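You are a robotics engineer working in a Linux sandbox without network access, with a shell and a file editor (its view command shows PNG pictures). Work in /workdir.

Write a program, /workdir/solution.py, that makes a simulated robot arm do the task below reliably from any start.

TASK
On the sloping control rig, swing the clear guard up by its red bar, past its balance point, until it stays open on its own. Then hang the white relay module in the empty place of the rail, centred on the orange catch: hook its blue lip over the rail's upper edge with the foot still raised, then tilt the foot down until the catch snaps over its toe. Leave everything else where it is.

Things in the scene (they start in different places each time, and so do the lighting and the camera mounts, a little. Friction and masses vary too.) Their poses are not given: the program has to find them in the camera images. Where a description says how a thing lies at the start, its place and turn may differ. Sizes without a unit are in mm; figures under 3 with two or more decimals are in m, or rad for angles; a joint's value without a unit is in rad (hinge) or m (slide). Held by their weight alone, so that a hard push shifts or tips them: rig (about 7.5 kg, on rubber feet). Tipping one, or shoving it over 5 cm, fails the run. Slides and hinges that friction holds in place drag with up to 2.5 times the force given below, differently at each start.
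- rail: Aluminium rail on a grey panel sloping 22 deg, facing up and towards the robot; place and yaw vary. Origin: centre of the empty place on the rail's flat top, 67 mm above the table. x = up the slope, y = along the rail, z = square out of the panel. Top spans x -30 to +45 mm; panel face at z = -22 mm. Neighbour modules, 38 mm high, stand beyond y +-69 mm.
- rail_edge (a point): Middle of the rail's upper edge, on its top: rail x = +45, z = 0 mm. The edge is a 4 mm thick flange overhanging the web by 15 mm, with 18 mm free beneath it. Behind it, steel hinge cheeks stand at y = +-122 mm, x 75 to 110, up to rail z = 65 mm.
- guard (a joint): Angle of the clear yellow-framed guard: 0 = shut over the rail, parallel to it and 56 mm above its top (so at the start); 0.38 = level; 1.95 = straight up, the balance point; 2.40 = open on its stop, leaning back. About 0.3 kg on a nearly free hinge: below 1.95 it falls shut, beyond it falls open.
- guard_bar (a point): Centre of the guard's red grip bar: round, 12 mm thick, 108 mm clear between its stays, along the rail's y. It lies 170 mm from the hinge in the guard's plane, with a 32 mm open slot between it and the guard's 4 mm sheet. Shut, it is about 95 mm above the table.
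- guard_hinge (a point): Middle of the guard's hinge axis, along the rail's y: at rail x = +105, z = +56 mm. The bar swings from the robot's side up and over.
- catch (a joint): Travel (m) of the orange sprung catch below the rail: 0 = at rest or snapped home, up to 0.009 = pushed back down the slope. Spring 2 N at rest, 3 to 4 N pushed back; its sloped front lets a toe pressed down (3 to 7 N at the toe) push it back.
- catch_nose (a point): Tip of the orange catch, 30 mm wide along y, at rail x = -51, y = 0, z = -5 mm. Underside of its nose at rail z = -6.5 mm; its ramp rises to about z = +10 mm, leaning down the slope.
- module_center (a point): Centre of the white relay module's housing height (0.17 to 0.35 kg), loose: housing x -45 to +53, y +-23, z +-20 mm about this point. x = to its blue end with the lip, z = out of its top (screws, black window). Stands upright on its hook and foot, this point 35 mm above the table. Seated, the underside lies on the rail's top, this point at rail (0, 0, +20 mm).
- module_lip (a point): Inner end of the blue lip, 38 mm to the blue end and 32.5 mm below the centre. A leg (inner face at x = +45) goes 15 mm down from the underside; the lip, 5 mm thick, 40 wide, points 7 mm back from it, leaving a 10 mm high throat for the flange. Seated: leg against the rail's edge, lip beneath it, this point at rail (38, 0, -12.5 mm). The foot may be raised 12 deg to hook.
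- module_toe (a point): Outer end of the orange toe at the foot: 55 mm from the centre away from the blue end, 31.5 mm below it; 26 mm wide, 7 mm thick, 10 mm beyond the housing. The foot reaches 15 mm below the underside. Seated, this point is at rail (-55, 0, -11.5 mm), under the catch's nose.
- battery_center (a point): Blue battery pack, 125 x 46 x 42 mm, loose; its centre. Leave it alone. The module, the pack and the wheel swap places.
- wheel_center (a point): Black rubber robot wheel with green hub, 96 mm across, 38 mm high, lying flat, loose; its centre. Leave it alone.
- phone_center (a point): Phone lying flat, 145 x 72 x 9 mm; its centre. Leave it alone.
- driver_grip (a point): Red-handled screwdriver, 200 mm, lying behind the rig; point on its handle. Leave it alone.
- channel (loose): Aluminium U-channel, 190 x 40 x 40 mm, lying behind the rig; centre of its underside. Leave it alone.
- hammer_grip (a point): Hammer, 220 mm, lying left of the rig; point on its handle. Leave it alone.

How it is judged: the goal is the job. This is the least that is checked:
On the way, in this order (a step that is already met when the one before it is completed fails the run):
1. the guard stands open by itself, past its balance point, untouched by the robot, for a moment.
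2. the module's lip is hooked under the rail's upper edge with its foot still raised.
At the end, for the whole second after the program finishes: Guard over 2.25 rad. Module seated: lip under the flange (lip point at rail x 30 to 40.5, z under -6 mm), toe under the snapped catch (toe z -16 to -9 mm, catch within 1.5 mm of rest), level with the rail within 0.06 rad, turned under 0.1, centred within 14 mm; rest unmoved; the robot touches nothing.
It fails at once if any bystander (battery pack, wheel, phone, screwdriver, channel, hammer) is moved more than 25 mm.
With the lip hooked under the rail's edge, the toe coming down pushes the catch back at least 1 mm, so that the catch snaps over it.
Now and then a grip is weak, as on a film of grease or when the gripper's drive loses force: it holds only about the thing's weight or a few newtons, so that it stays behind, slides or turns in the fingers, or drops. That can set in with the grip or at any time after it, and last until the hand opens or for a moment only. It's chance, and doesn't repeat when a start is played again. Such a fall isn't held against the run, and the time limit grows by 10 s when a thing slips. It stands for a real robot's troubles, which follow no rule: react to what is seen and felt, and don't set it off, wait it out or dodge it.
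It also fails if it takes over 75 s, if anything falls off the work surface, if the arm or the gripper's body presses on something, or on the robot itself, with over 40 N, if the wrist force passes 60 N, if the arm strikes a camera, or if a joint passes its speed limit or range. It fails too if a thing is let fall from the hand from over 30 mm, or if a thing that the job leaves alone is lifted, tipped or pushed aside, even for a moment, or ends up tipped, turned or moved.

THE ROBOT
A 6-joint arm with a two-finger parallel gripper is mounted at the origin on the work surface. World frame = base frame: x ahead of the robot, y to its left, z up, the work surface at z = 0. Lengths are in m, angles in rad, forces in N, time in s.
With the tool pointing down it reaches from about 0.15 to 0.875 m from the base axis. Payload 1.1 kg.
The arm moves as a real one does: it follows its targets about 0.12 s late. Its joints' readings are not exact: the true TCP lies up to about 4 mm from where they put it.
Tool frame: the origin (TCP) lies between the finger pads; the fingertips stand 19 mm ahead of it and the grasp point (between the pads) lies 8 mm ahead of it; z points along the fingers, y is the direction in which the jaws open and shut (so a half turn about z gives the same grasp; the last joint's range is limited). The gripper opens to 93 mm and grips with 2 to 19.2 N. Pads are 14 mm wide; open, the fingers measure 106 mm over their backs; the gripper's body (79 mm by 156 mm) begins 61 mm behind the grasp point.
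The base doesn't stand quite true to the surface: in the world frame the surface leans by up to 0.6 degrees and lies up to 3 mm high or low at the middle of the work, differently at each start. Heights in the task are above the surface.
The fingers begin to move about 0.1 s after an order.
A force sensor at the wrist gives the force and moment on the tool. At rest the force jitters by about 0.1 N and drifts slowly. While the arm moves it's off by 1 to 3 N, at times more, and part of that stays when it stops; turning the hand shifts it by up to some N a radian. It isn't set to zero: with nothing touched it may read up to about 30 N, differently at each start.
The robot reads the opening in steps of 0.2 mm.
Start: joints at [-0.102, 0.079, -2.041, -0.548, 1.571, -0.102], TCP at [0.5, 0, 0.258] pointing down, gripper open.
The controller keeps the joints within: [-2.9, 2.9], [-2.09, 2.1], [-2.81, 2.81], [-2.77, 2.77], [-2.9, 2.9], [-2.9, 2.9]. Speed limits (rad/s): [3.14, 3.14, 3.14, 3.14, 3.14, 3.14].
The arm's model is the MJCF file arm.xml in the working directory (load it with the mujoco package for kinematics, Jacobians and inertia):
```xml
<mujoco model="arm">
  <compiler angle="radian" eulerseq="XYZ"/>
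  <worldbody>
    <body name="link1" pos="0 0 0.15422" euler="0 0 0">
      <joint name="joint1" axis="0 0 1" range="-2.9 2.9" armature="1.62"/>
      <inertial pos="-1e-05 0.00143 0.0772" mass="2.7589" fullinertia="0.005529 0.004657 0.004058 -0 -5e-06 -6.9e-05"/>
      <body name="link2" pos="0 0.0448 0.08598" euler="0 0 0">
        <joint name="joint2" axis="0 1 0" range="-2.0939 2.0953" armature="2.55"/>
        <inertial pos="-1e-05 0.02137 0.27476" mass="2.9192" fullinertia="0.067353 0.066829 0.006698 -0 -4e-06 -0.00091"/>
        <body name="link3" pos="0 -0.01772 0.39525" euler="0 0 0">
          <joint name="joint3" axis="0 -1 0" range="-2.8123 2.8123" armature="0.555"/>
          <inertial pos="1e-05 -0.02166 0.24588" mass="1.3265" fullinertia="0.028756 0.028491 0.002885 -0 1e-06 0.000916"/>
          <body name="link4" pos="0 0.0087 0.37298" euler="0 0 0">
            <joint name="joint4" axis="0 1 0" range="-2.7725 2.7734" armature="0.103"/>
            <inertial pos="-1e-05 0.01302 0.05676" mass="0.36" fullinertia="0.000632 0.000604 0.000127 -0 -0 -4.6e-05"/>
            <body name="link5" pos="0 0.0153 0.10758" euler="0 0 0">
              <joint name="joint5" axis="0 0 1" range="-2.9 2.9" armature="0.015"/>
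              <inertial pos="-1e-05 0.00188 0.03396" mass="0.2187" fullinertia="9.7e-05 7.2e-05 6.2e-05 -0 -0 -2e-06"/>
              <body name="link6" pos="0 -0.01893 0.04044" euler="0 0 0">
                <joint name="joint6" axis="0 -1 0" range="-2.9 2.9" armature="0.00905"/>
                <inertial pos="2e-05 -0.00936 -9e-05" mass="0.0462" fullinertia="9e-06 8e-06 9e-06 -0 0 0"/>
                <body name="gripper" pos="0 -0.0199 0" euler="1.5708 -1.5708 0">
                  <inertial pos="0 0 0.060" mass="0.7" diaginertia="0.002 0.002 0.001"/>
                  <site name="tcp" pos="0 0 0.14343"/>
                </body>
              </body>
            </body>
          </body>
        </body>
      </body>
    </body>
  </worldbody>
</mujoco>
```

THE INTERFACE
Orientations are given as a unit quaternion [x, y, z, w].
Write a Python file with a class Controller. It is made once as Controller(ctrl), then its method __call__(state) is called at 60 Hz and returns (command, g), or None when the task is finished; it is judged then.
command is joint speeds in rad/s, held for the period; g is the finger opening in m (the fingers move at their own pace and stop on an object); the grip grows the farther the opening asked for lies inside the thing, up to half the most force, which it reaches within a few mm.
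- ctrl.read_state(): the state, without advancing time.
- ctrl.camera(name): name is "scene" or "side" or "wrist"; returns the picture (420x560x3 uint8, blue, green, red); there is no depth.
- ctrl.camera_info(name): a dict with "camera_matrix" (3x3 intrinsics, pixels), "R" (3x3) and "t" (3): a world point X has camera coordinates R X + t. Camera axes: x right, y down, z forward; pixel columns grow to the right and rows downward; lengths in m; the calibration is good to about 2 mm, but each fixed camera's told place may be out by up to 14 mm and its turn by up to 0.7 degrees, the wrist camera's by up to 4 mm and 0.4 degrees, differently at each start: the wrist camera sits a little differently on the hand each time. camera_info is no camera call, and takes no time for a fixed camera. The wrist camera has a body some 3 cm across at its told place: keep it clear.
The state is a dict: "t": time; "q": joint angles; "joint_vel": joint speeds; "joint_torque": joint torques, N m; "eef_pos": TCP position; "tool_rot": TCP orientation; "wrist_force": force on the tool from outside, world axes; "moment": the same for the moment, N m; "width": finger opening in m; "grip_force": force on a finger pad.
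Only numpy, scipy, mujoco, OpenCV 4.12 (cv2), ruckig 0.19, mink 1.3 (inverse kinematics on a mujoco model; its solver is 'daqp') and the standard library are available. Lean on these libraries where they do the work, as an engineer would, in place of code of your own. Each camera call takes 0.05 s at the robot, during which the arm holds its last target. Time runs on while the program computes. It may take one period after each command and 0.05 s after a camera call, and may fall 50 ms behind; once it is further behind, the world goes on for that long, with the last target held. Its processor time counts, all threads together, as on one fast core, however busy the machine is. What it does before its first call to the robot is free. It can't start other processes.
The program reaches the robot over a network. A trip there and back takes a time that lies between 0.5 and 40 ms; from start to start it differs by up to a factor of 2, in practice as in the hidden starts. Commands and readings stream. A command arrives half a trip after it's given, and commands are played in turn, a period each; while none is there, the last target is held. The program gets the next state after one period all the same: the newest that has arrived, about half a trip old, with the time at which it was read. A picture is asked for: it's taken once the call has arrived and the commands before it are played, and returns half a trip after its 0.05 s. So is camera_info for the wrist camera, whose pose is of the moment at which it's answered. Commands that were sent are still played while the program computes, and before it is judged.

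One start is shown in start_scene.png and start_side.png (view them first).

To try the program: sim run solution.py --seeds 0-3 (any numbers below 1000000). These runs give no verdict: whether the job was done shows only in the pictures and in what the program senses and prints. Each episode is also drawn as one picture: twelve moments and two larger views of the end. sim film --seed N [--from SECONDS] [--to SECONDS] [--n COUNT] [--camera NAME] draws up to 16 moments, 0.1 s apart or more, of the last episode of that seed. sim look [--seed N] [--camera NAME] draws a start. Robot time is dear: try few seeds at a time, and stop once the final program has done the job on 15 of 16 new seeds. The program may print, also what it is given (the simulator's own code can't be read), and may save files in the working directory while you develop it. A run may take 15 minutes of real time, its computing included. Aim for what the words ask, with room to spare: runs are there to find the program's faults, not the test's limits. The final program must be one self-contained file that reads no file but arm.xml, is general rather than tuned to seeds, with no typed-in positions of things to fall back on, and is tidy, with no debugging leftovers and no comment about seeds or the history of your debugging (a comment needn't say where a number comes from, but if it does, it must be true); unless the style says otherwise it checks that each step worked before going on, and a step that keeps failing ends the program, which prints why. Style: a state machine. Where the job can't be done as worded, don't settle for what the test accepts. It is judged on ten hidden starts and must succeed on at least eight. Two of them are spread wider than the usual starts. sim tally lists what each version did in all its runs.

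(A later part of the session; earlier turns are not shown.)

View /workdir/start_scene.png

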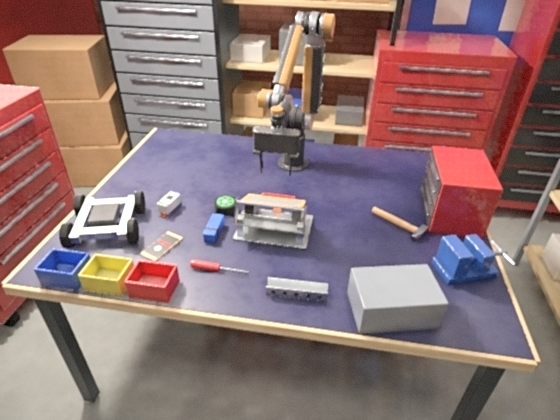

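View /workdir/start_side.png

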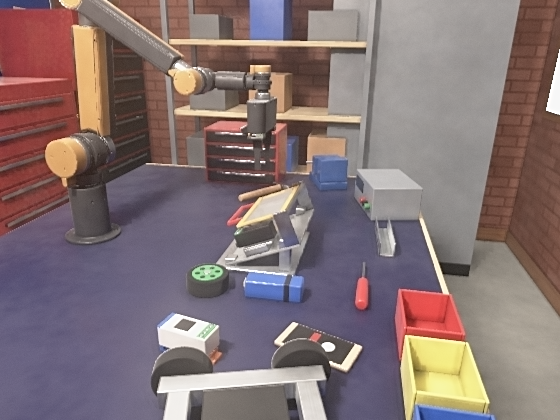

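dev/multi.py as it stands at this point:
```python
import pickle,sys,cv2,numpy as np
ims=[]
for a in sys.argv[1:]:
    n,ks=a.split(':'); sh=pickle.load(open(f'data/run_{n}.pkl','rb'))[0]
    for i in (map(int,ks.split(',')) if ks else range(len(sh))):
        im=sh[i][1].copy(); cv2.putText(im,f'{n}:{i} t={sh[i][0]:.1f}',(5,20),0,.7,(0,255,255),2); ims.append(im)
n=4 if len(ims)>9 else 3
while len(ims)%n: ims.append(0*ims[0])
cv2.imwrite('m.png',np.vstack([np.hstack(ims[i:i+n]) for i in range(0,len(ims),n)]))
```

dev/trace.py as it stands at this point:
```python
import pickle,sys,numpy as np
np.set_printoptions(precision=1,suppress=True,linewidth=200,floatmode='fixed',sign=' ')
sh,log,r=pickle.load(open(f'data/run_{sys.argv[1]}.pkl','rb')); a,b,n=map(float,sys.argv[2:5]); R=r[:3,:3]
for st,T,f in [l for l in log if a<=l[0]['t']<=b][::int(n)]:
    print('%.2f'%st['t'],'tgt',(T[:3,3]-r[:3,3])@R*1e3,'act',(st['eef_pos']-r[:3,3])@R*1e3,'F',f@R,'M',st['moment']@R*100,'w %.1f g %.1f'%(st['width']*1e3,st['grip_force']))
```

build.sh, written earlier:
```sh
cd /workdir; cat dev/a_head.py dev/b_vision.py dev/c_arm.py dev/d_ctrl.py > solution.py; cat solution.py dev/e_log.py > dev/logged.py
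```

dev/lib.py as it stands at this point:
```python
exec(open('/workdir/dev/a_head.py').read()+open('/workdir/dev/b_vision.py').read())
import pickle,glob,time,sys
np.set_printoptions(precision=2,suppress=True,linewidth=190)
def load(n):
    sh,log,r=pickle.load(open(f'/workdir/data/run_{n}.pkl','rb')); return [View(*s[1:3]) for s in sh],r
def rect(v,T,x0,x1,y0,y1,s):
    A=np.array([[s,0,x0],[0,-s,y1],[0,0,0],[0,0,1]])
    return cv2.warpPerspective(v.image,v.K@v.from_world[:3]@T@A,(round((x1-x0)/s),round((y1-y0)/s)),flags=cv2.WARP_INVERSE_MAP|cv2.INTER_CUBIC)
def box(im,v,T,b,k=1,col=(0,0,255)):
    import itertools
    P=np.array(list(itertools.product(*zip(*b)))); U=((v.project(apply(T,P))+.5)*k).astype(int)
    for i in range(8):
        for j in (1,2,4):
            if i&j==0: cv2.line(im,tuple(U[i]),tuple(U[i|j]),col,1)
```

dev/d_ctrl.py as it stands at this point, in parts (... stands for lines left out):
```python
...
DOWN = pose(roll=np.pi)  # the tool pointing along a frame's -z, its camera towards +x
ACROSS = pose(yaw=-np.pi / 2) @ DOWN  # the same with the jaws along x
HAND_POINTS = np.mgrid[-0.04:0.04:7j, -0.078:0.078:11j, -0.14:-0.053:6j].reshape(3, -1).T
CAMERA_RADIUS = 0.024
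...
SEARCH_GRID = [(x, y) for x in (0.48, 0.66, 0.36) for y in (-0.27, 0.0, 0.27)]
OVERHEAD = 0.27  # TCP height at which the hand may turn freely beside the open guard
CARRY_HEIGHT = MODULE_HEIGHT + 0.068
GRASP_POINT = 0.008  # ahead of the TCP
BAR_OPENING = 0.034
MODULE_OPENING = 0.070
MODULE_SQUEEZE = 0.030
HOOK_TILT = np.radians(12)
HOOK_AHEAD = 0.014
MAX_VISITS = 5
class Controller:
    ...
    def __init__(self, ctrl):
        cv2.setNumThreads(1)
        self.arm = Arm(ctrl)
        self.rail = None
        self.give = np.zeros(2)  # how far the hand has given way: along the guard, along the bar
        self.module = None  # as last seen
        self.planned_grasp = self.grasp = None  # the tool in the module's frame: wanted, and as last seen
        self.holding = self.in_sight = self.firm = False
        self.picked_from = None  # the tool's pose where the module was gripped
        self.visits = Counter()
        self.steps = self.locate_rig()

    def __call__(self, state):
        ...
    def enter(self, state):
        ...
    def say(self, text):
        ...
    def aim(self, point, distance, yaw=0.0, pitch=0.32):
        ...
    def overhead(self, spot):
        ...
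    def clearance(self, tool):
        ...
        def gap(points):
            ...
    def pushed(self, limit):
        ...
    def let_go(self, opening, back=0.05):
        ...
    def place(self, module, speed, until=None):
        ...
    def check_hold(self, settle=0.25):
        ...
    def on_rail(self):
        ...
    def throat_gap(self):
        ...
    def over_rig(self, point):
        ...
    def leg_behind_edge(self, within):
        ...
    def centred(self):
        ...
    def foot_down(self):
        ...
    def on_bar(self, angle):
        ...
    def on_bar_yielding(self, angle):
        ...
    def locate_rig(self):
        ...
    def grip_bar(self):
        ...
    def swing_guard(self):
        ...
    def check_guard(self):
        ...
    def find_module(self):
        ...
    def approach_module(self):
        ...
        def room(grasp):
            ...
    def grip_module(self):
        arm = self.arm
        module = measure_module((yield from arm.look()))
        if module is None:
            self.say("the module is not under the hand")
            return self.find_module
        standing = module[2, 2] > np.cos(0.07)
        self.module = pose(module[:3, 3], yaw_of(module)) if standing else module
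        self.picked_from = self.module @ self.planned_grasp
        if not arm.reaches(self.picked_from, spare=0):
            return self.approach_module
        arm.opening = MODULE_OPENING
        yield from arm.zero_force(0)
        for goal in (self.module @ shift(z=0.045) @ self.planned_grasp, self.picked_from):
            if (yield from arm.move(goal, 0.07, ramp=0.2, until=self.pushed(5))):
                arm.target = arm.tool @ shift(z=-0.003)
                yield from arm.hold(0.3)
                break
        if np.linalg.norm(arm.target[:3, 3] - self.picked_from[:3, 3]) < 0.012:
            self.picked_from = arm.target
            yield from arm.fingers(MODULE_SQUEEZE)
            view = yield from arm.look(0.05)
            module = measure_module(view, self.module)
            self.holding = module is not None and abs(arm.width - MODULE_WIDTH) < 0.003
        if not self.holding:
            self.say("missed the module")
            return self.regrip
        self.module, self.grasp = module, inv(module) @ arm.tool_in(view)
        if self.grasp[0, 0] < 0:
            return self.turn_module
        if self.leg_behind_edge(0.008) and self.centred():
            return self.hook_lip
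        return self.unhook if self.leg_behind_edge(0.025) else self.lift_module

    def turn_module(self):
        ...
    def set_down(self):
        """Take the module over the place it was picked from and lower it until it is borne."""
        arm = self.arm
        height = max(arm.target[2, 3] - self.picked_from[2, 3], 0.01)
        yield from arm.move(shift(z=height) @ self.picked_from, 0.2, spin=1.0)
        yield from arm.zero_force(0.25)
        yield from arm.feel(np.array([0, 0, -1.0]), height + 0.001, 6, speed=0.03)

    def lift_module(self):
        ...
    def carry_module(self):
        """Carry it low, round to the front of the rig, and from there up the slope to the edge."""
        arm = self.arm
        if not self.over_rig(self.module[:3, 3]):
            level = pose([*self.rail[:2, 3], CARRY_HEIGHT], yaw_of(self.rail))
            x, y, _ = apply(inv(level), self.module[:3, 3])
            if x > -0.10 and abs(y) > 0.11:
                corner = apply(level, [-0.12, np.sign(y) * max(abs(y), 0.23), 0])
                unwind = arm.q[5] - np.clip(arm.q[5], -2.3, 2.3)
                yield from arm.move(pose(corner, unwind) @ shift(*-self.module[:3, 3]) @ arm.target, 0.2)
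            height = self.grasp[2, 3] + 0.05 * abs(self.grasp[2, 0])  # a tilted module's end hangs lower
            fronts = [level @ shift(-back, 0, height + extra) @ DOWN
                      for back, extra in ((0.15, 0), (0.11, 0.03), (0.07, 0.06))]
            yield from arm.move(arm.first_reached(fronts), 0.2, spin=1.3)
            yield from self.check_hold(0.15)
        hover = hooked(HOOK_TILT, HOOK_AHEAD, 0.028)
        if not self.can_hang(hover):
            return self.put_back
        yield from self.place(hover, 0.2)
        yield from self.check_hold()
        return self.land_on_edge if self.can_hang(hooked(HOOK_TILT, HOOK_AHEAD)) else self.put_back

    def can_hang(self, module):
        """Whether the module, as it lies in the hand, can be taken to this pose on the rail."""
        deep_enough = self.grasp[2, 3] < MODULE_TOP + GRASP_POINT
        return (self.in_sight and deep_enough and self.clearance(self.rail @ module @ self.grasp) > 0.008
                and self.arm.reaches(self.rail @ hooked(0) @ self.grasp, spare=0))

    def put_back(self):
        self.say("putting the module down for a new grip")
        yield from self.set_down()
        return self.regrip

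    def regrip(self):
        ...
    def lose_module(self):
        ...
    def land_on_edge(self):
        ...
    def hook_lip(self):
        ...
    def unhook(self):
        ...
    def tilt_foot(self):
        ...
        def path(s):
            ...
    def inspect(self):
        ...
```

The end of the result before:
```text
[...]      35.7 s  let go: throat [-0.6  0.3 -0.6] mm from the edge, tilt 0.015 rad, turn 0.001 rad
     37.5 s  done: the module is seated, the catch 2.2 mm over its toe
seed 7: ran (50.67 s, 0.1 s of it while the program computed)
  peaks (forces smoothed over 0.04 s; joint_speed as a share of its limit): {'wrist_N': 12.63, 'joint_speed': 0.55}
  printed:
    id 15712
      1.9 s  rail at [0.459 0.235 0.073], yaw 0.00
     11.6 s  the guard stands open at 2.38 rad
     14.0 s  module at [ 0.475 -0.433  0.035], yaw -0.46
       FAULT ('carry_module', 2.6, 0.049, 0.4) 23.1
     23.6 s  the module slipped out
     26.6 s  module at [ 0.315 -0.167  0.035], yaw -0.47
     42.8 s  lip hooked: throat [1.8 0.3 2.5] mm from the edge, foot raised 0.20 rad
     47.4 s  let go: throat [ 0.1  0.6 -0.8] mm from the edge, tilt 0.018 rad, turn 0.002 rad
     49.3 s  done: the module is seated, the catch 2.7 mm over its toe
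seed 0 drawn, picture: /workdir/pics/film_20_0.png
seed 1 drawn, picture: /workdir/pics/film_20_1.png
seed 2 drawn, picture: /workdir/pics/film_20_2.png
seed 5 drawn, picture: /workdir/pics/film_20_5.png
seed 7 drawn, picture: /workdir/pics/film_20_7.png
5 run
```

```bash
cd /workdir; python dev/multi.py 89290:11,12,13 27526:10,11,12,13 95257:8,9; python dev/trace.py 60154 29.8 34.3 6;  sim film --seed 1 --from 30.6 --to 32 --n 8 --camera side
```

View /workdir/m.png

```text
29.80 tgt [ 11.4   1.8  37.4] act [ 12.9   1.8  37.3] F [-0.6 -0.1  0.3] M [-35.2  11.8  20.6] w 46.0 g 9.6
29.90 tgt [ 10.6   1.8  37.6] act [ 12.0   1.8  37.5] F [-0.3 -0.2  0.4] M [-35.9  10.1  21.0] w 46.0 g 9.6
30.00 tgt [  9.7   1.8  37.8] act [ 11.1   1.8  37.7] F [ 0.3 -0.2  0.3] M [-35.0   8.0  19.3] w 46.0 g 9.6
30.10 tgt [  8.8   1.8  38.0] act [ 10.2   1.8  37.9] F [ 0.2  0.2  0.5] M [-34.7   9.5  19.0] w 46.0 g 9.6
30.20 tgt [  7.9   1.8  38.2] act [  9.4   1.8  38.1] F [ 0.4 -0.1 -0.2] M [-35.4  -9.8  19.7] w 46.0 g 9.6
30.30 tgt [  7.0   1.8  38.3] act [  9.0   1.8  38.5] F [ 1.4  0.1 -0.2] M [-33.5 -14.9  19.3] w 46.0 g 9.6
30.40 tgt [  6.2   1.8  38.5] act [  8.0   1.8  38.6] F [ 1.1  0.4 -0.4] M [-34.7 -14.0  19.5] w 46.0 g 9.6
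30.50 tgt [  6.8   1.8  38.4] act [  6.9   1.8  38.7] F [ 1.6  0.1 -0.2] M [-35.6 -23.0  18.9] w 46.0 g 9.6
30.60 tgt [  6.8   1.8  38.4] act [  6.8   1.8  39.0] F [ 1.9  0.3 -0.0] M [-35.3 -21.2  18.2] w 46.0 g 9.6
30.70 tgt [  6.8   1.8  38.4] act [  6.8   1.8  38.9] F [ 2.3  0.2  0.3] M [-35.4 -26.0  18.4] w 46.0 g 9.6
30.86 tgt [  6.8   1.8  38.4] act [  6.9   1.8  38.9] F [ 1.5 -0.0  0.6] M [-36.1 -13.5  17.9] w 46.0 g 9.6
30.96 tgt [  6.8   1.8  38.1] act [  6.9   1.8  38.9] F [ 1.2  0.1  0.4] M [-35.6  -8.8  19.4] w 46.0 g 9.6
31.06 tgt [  6.6   1.8  37.3] act [  7.0   1.8  38.8] F [ 0.4  0.1  0.2] M [-34.1   8.4  17.3] w 46.0 g 9.6
31.16 tgt [  6.2   1.8  35.9] act [  7.8   1.8  38.4] F [ 0.1  0.2  0.6] M [-35.5   8.6  18.7] w 46.0 g 9.6
31.26 tgt [  5.8   1.8  33.9] act [  7.6   1.8  37.0] F [ 0.6 -0.6  1.0] M [-36.7  -1.6  19.6] w 46.0 g 9.6
31.36 tgt [  5.4   1.8  32.0] act [  7.9   1.8  35.4] F [ 2.3 -0.2  2.2] M [-35.6  -4.7  19.1] w 46.0 g 9.6
31.46 tgt [  4.9   1.8  31.4] act [  7.5   1.9  33.7] F [ 2.2 -0.1  4.4] M [-36.7 -11.0  19.0] w 46.0 g 9.6
31.56 tgt [  4.5   1.8  30.8] act [  5.1   1.8  31.6] F [ 0.6 -0.6  0.8] M [-37.3  19.5  19.3] w 46.0 g 9.6
31.66 tgt [  4.1   1.8  30.2] act [  3.5   1.8  30.5] F [-0.5 -0.3  0.3] M [-35.7  21.0  18.4] w 46.0 g 9.6
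31.76 tgt [  3.6   1.8  29.7] act [  3.9   1.8  30.3] F [-0.6 -0.6  2.7] M [-35.5  39.9  20.2] w 46.0 g 9.6
31.86 tgt [  3.3   1.8  29.1] act [  4.1   1.8  30.2] F [-0.6 -0.6  5.6] M [-36.1  47.6  19.9] w 46.0 g 9.6
31.96 tgt [  3.0   1.8  28.7] act [  4.3   1.8  30.0] F [-0.2 -0.7  6.6] M [-38.1  37.7  15.8] w 46.0 g 9.6
32.06 tgt [  2.8   1.8  28.4] act [  4.4   1.8  29.6] F [ 0.5 -0.8  7.6] M [-38.8  22.4  18.2] w 46.0 g 9.6
32.16 tgt [  2.8   1.8  28.4] act [  4.3   1.8  29.3] F [ 1.1 -0.8  7.4] M [-34.7  14.4  17.5] w 46.0 g 9.6
32.26 tgt [  2.8   1.8  28.3] act [  3.9   1.9  29.0] F [ 1.4 -0.2  7.6] M [-29.3  12.2  13.8] w 46.0 g 9.6
32.36 tgt [  2.8   1.8  27.9] act [  3.6   1.9  28.9] F [ 1.3 -0.2  7.6] M [-29.5  12.1  15.4] w 46.0 g 9.6
32.46 tgt [  2.8   1.8  27.2] act [  3.4   1.9  28.5] F [ 1.3 -0.0  7.6] M [-26.1  11.2  14.2] w 46.0 g 9.6
32.56 tgt [  2.8   1.8  26.5] act [  2.9   1.9  27.7] F [ 1.3 -0.1  7.8] M [-25.8  12.0  13.9] w 46.0 g 9.6
32.66 tgt [  2.8   1.8  25.8] act [  2.3   1.9  26.8] F [ 1.2 -0.1  7.6] M [-24.3  11.8  14.6] w 46.0 g 9.6
32.76 tgt [  2.8   1.8  25.1] act [  2.1   1.9  26.0] F [ 1.1 -0.1  7.2] M [-28.4  17.7  15.4] w 46.0 g 9.6
32.86 tgt [  2.8   1.8  24.4] act [  2.3   1.9  25.3] F [ 0.8 -0.3  7.1] M [-30.0  19.4  16.0] w 46.0 g 9.6
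32.96 tgt [  2.8   1.8  23.7] act [  2.5   1.9  24.6] F [ 0.8 -0.3  7.1] M [-32.8  21.6  16.2] w 46.0 g 9.6
33.06 tgt [  2.8   1.8  23.4] act [  2.7   1.9  24.0] F [ 0.8 -0.6  7.4] M [-34.8  19.0  15.2] w 46.0 g 9.6
33.16 tgt [  2.8   1.8  23.4] act [  2.8   1.9  23.6] F [ 1.0 -0.8  7.3] M [-38.5  15.5  14.8] w 46.0 g 9.6
33.26 tgt [  2.8   1.8  23.4] act [  2.8   1.9  23.5] F [ 0.9 -0.9  7.3] M [-41.1  21.3  14.2] w 46.0 g 9.6
33.36 tgt [  2.8   1.8  23.4] act [  2.8   1.9  23.5] F [ 0.9 -0.9  7.2] M [-41.3  22.0  14.6] w 46.0 g 9.6
33.46 tgt [  2.8   1.8  23.4] act [  2.8   1.9  23.5] F [ 0.9 -1.0  7.2] M [-41.0  21.0  13.8] w 46.0 g 9.6
33.56 tgt [  2.6   1.8  23.4] act [  2.8   1.9  23.5] F [ 0.8 -0.9  7.2] M [-41.8  21.0  14.4] w 46.0 g 9.6
33.66 tgt [  1.8   1.8  23.4] act [  2.8   1.9  23.5] F [ 0.6 -0.8  6.6] M [-41.9  25.8  15.2] w 46.0 g 9.6
33.76 tgt [  1.0   1.8  23.4] act [  2.8   1.9  23.5] F [ 0.3 -0.9  5.9] M [-39.0  19.2  17.2] w 46.0 g 9.6
33.86 tgt [  0.2   1.8  23.4] act [  2.5   2.0  23.5] F [ 2.5 -0.1  3.0] M [-30.8 -31.6  18.0] w 46.0 g 9.6
33.96 tgt [  2.4   1.8  23.4] act [  2.2   2.0  23.7] F [ 4.5  0.1  1.6] M [-25.5 -49.7  14.8] w 46.0 g 9.6
34.06 tgt [  2.4   1.8  23.4] act [  2.2   2.0  23.5] F [ 3.3 -0.2  7.1] M [-31.8 -13.8  15.8] w 46.0 g 9.6
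34.16 tgt [  2.4   1.8  23.4] act [  2.1   2.0  23.3] F [ 2.8 -0.2  7.2] M [-32.3  -8.1  13.5] w 46.0 g 9.6
picture: /workdir/pics/part_0_1.png
```

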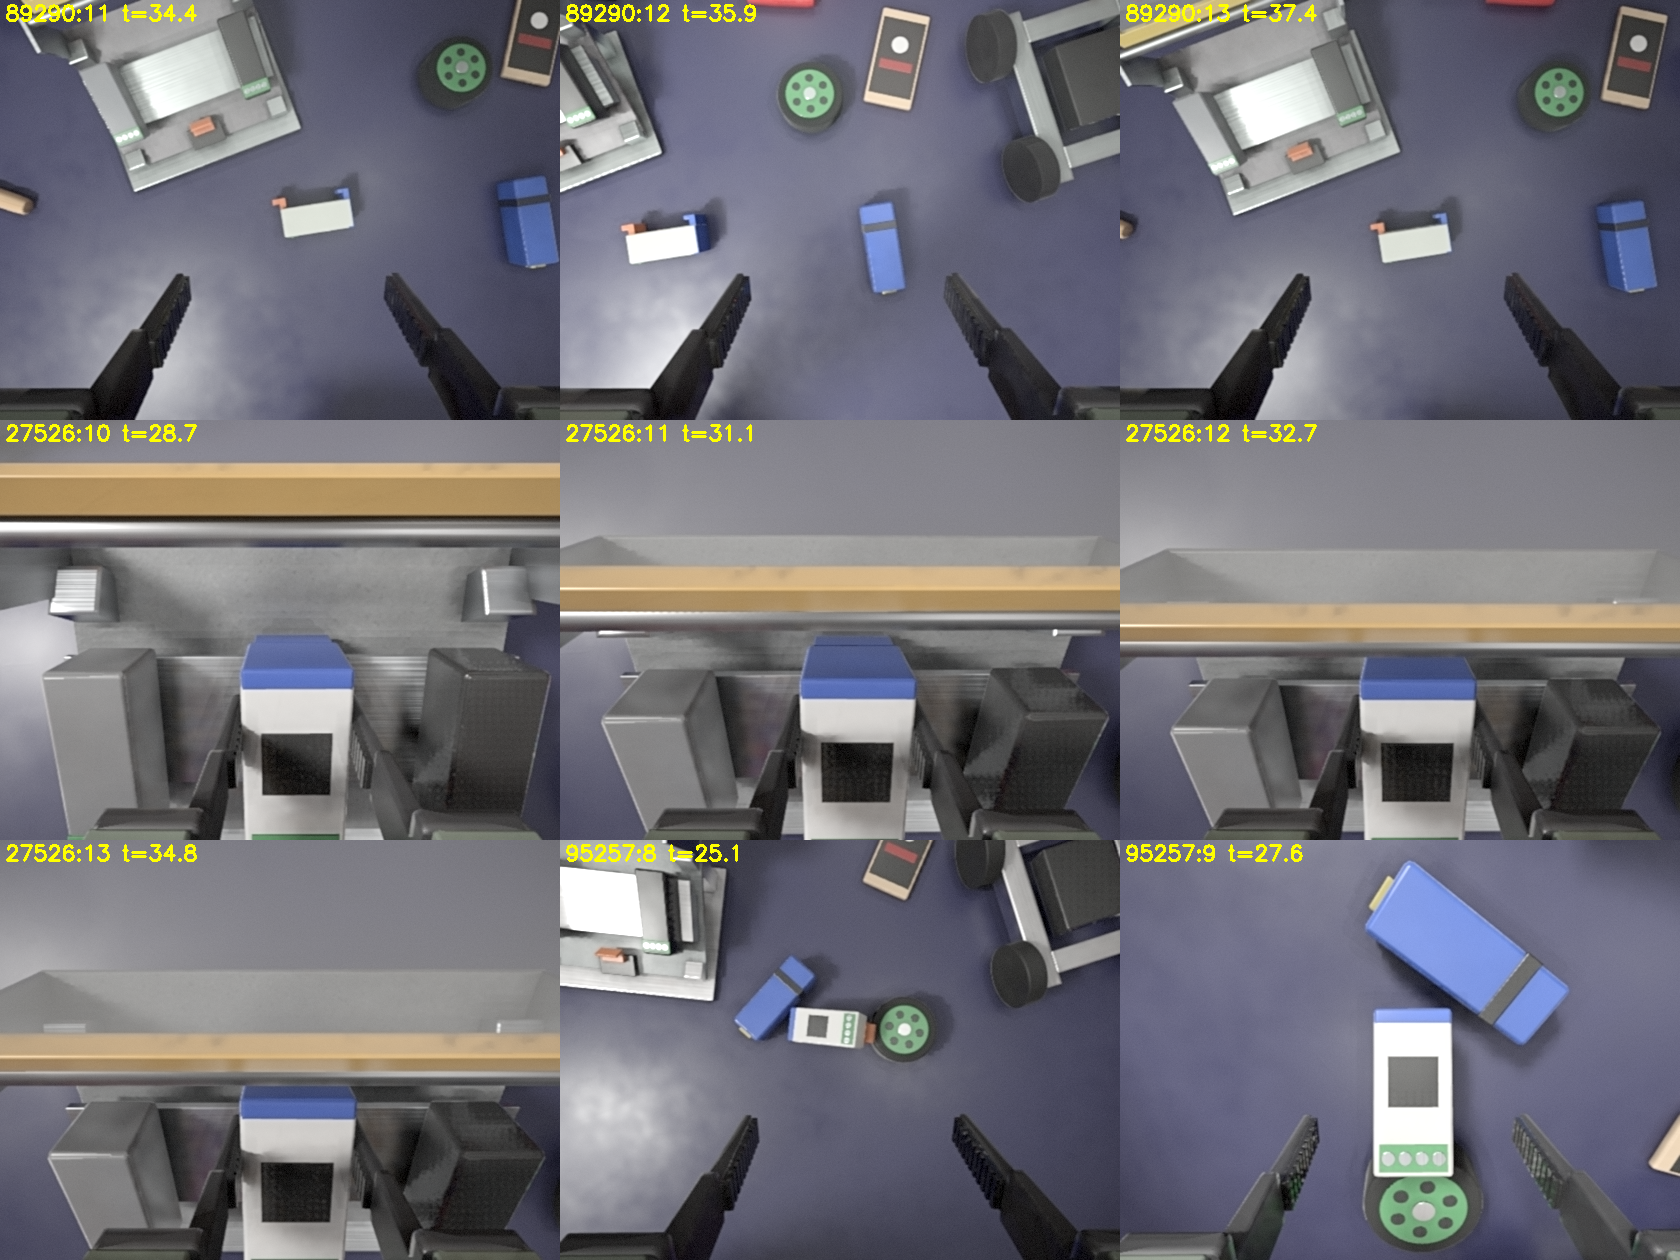

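```bash
cd /workdir; cat > dev/ed.py <<'E'
class Ed:
    def __init__(s,f): s.f='/workdir/dev/'+f; s.s=open(s.f).read()
    def rep(s,a,b): assert s.s.count(a)==1,(a,s.s.count(a)); s.s=s.s.replace(a,b); s.save()
    def between(s,a,b,new): i=s.s.index(a); j=s.s.index(b,i); s.s=s.s[:i]+new+s.s[j:]; s.save()
    def save(s): open(s.f,'w').write(s.s)
E
python - <<'E'
exec(open('dev/ed.py').read())
e=Ed('d_ctrl.py')
e.between("        if not self.can_hang(hover):","    def put_back",'''        if self.can_hang(hover):
            yield from self.place(hover, 0.2)
            yield from self.check_hold()
            if self.can_hang(hooked(HOOK_TILT, HOOK_AHEAD)):
                return self.land_on_edge
        self.rest = self.rail @ hooked(0.14, HOOK_AHEAD) @ self.planned_grasp  # its foot on the rail's top
        yield from arm.move(shift(z=self.rest[2, 3] + 0.055 - arm.target[2, 3]) @ arm.target, 0.15)
        return self.put_back

    def can_hang(self, module):
        """Whether the module, as it lies in the hand, can be taken to this pose on the rail."""
        along, _, up = apply(self.grasp, [0, 0, GRASP_POINT])
        well_held = self.in_sight and abs(along) < 0.016 and up < MODULE_TOP and abs(pitch_of(self.grasp @ DOWN)) < 0.5
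        return (well_held and self.clearance(self.rail @ module @ self.grasp) > 0.008
                and self.arm.reaches(self.rail @ hooked(0) @ self.grasp, spare=0))

''')
e.s=e.s.replace("picked_from","rest"); e.rep("# the tool's pose where the module was gripped","# the tool's pose where the module was gripped, or is to be set down")
e.rep("Take the module over the place it was picked from and","Take the module over its resting place and")
E
sh dev/build.sh; sim run dev/logged.py --seeds 5,6,8,9,10,11,12,13,14,15 | grep -v "drawn"
```

```text
seed 5: ran (38.28 s, 0.07 s of it while the program computed)
  peaks (forces smoothed over 0.04 s; joint_speed as a share of its limit): {'wrist_N': 15.21, 'joint_speed': 0.63}
  printed:
    id 60154
      1.5 s  rail at [0.521 0.099 0.069], yaw 0.02
     11.2 s  the guard stands open at 2.34 rad
     13.6 s  module at [ 0.466 -0.221  0.035], yaw -1.01
     30.5 s  lip hooked: throat [1.2 0.1 2.2] mm from the edge, foot raised 0.21 rad
     35.0 s  let go: throat [-0.2 -0.1 -0.6] mm from the edge, tilt 0.017 rad, turn -0.003 rad
     36.9 s  done: the module is seated, the catch 2.2 mm over its toe
seed 6: ran (38.91 s, 0.34 s of it while the program computed)
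  peaks (forces smoothed over 0.04 s; joint_speed as a share of its limit): {'wrist_N': 8.88, 'joint_speed': 0.56}
  printed:
    id 30065
      1.5 s  rail at [0.564 0.086 0.076], yaw 0.08
     11.3 s  the guard stands open at 2.38 rad
     13.6 s  module at [ 0.563 -0.276  0.035], yaw 2.17
     31.0 s  lip hooked: throat [2.9 0.1 1.9] mm from the edge, foot raised 0.21 rad
     35.7 s  let go: throat [ 0.5 -0.2 -0.7] mm from the edge, tilt 0.021 rad, turn 0.002 rad
     37.5 s  done: the module is seated, the catch 2.2 mm over its toe
seed 8: ran (38.66 s, 0.15 s of it while the program computed)
  peaks (forces smoothed over 0.04 s; joint_speed as a share of its limit): {'wrist_N': 10.03, 'joint_speed': 0.63}
  printed:
    id 07033
      1.7 s  rail at [0.554 0.221 0.071], yaw 0.28
     11.4 s  the guard stands open at 2.40 rad
     13.7 s  module at [ 0.543 -0.338  0.035], yaw -1.09
     30.8 s  lip hooked: throat [ 2.2 -0.1  2.5] mm from the edge, foot raised 0.20 rad
     35.4 s  let go: throat [ 1.  -0.4  0. ] mm from the edge, tilt 0.021 rad, turn 0.001 rad
     37.3 s  done: the module is seated, the catch 2.1 mm over its toe
seed 9: ran (37.8 s, 0.22 s of it while the program computed)
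  peaks (forces smoothed over 0.04 s; joint_speed as a share of its limit): {'wrist_N': 9.88, 'joint_speed': 0.66}
  printed:
    id 21752
      1.6 s  rail at [0.622 0.091 0.071], yaw 0.28
     11.3 s  the guard stands open at 2.38 rad
     13.5 s  module at [ 0.47  -0.093  0.035], yaw -1.99
     30.0 s  lip hooked: throat [1.7 0.  2.1] mm from the edge, foot raised 0.21 rad
     34.6 s  let go: throat [ 0.4 -0.5  0.1] mm from the edge, tilt 0.023 rad, turn 0.002 rad
     36.4 s  done: the module is seated, the catch 2.1 mm over its toe
seed 10: ran (39.32 s, 0.12 s of it while the program computed)
  peaks (forces smoothed over 0.04 s; joint_speed as a share of its limit): {'wrist_N': 11.64, 'joint_speed': 0.65}
  printed:
    id 95438
      1.5 s  rail at [0.535 0.034 0.07 ], yaw -0.04
     11.2 s  the guard stands open at 2.44 rad
     13.5 s  module at [ 0.539 -0.299  0.035], yaw -2.02
     31.5 s  lip hooked: throat [ 0.7 -0.   2.6] mm from the edge, foot raised 0.20 rad
     36.0 s  let go: throat [-0.8  0.4 -2. ] mm from the edge, tilt 0.011 rad, turn 0.001 rad
     37.9 s  done: the module is seated, the catch 2.4 mm over its toe
seed 11: ran (39.01 s, 0.12 s of it while the program computed)
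  peaks (forces smoothed over 0.04 s; joint_speed as a share of its limit): {'wrist_N': 11.3, 'joint_speed': 0.64}
  printed:
    id 60671
      1.5 s  rail at [0.542 0.144 0.065], yaw -0.10
     11.2 s  the guard stands open at 2.38 rad
     13.7 s  module at [ 0.363 -0.332  0.035], yaw -2.39
     30.9 s  lip hooked: throat [2.3 0.2 2.3] mm from the edge, foot raised 0.21 rad
     35.7 s  let go: throat [ 0.8 -0.4 -1.2] mm from the edge, tilt 0.025 rad, turn -0.001 rad
     37.6 s  done: the module is seated, the catch 2.5 mm over its toe
seed 12: ran (39.35 s, 0.07 s of it while the program computed)
  peaks (forces smoothed over 0.04 s; joint_speed as a share of its limit): {'wrist_N': 10.76, 'joint_speed': 0.66}
  printed:
    id 82537
      1.8 s  rail at [0.473 0.226 0.072], yaw -0.02
     11.5 s  the guard stands open at 2.36 rad
     14.0 s  module at [ 0.465 -0.122  0.035], yaw -2.19
     31.4 s  lip hooked: throat [2.9 0.1 1.8] mm from the edge, foot raised 0.20 rad
     36.1 s  let go: throat [ 0.8  0.2 -0.3] mm from the edge, tilt 0.029 rad, turn 0.001 rad
     38.0 s  done: the module is seated, the catch 2.7 mm over its toe
seed 13: ran (47.45 s, 0.1 s of it while the program computed)
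  peaks (forces smoothed over 0.04 s; joint_speed as a share of its limit): {'wrist_N': 9.69, 'joint_speed': 0.64}
  printed:
    id 76535
      1.6 s  rail at [0.599 0.184 0.073], yaw 0.02
     11.3 s  the guard stands open at 2.36 rad
     13.7 s  module at [ 0.475 -0.211  0.035], yaw 2.97
     18.1 s  turning the module by 0.19 rad to grip it the other way round
     39.5 s  lip hooked: throat [2.2 0.1 2.4] mm from the edge, foot raised 0.21 rad
     44.2 s  let go: throat [ 0.5 -0.   0.1] mm from the edge, tilt 0.024 rad, turn -0.000 rad
     46.0 s  done: the module is seated, the catch 2.0 mm over its toe
seed 14: ran (38.17 s, 0.14 s of it while the program computed)
  peaks (forces smoothed over 0.04 s; joint_speed as a share of its limit): {'wrist_N': 11.41, 'joint_speed': 0.66}
  printed:
    id 70905
      1.5 s  rail at [0.546 0.072 0.07 ], yaw 0.32
     11.2 s  the guard stands open at 2.38 rad
     13.4 s  module at [ 0.559 -0.174  0.035], yaw -1.77
     30.2 s  lip hooked: throat [ 1.7 -0.1  1.9] mm from the edge, foot raised 0.21 rad
     35.0 s  let go: throat [ 0.7 -0.3  0. ] mm from the edge, tilt 0.030 rad, turn -0.000 rad
     36.8 s  done: the module is seated, the catch 2.6 mm over its toe
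seed 15: ran (39.01 s, 0.07 s of it while the program computed)
  peaks (forces smoothed over 0.04 s; joint_speed as a share of its limit): {'wrist_N': 10.74, 'joint_speed': 0.66}
  printed:
    id 98295
      1.5 s  rail at [0.525 0.076 0.07 ], yaw -0.09
     11.2 s  the guard stands open at 2.42 rad
     13.6 s  module at [ 0.535 -0.252  0.035], yaw -2.33
     31.2 s  lip hooked: throat [ 2.9 -0.   1.7] mm from the edge, foot raised 0.21 rad
     35.8 s  let go: throat [ 1.   0.4 -0.4] mm from the edge, tilt 0.019 rad, turn 0.002 rad
     37.6 s  done: the module is seated, the catch 2.7 mm over its toe
10 run
```

View /workdir/pics/part_0_1.png

```bash
cd /workdir; python dev/multi.py 07033:3,-1 21752:3,-1 95438:3,-1 60671:3,-1 82537:3,-1 76535:3,-1 70905:3,-1 98295:3,-1
```

View /workdir/m.png

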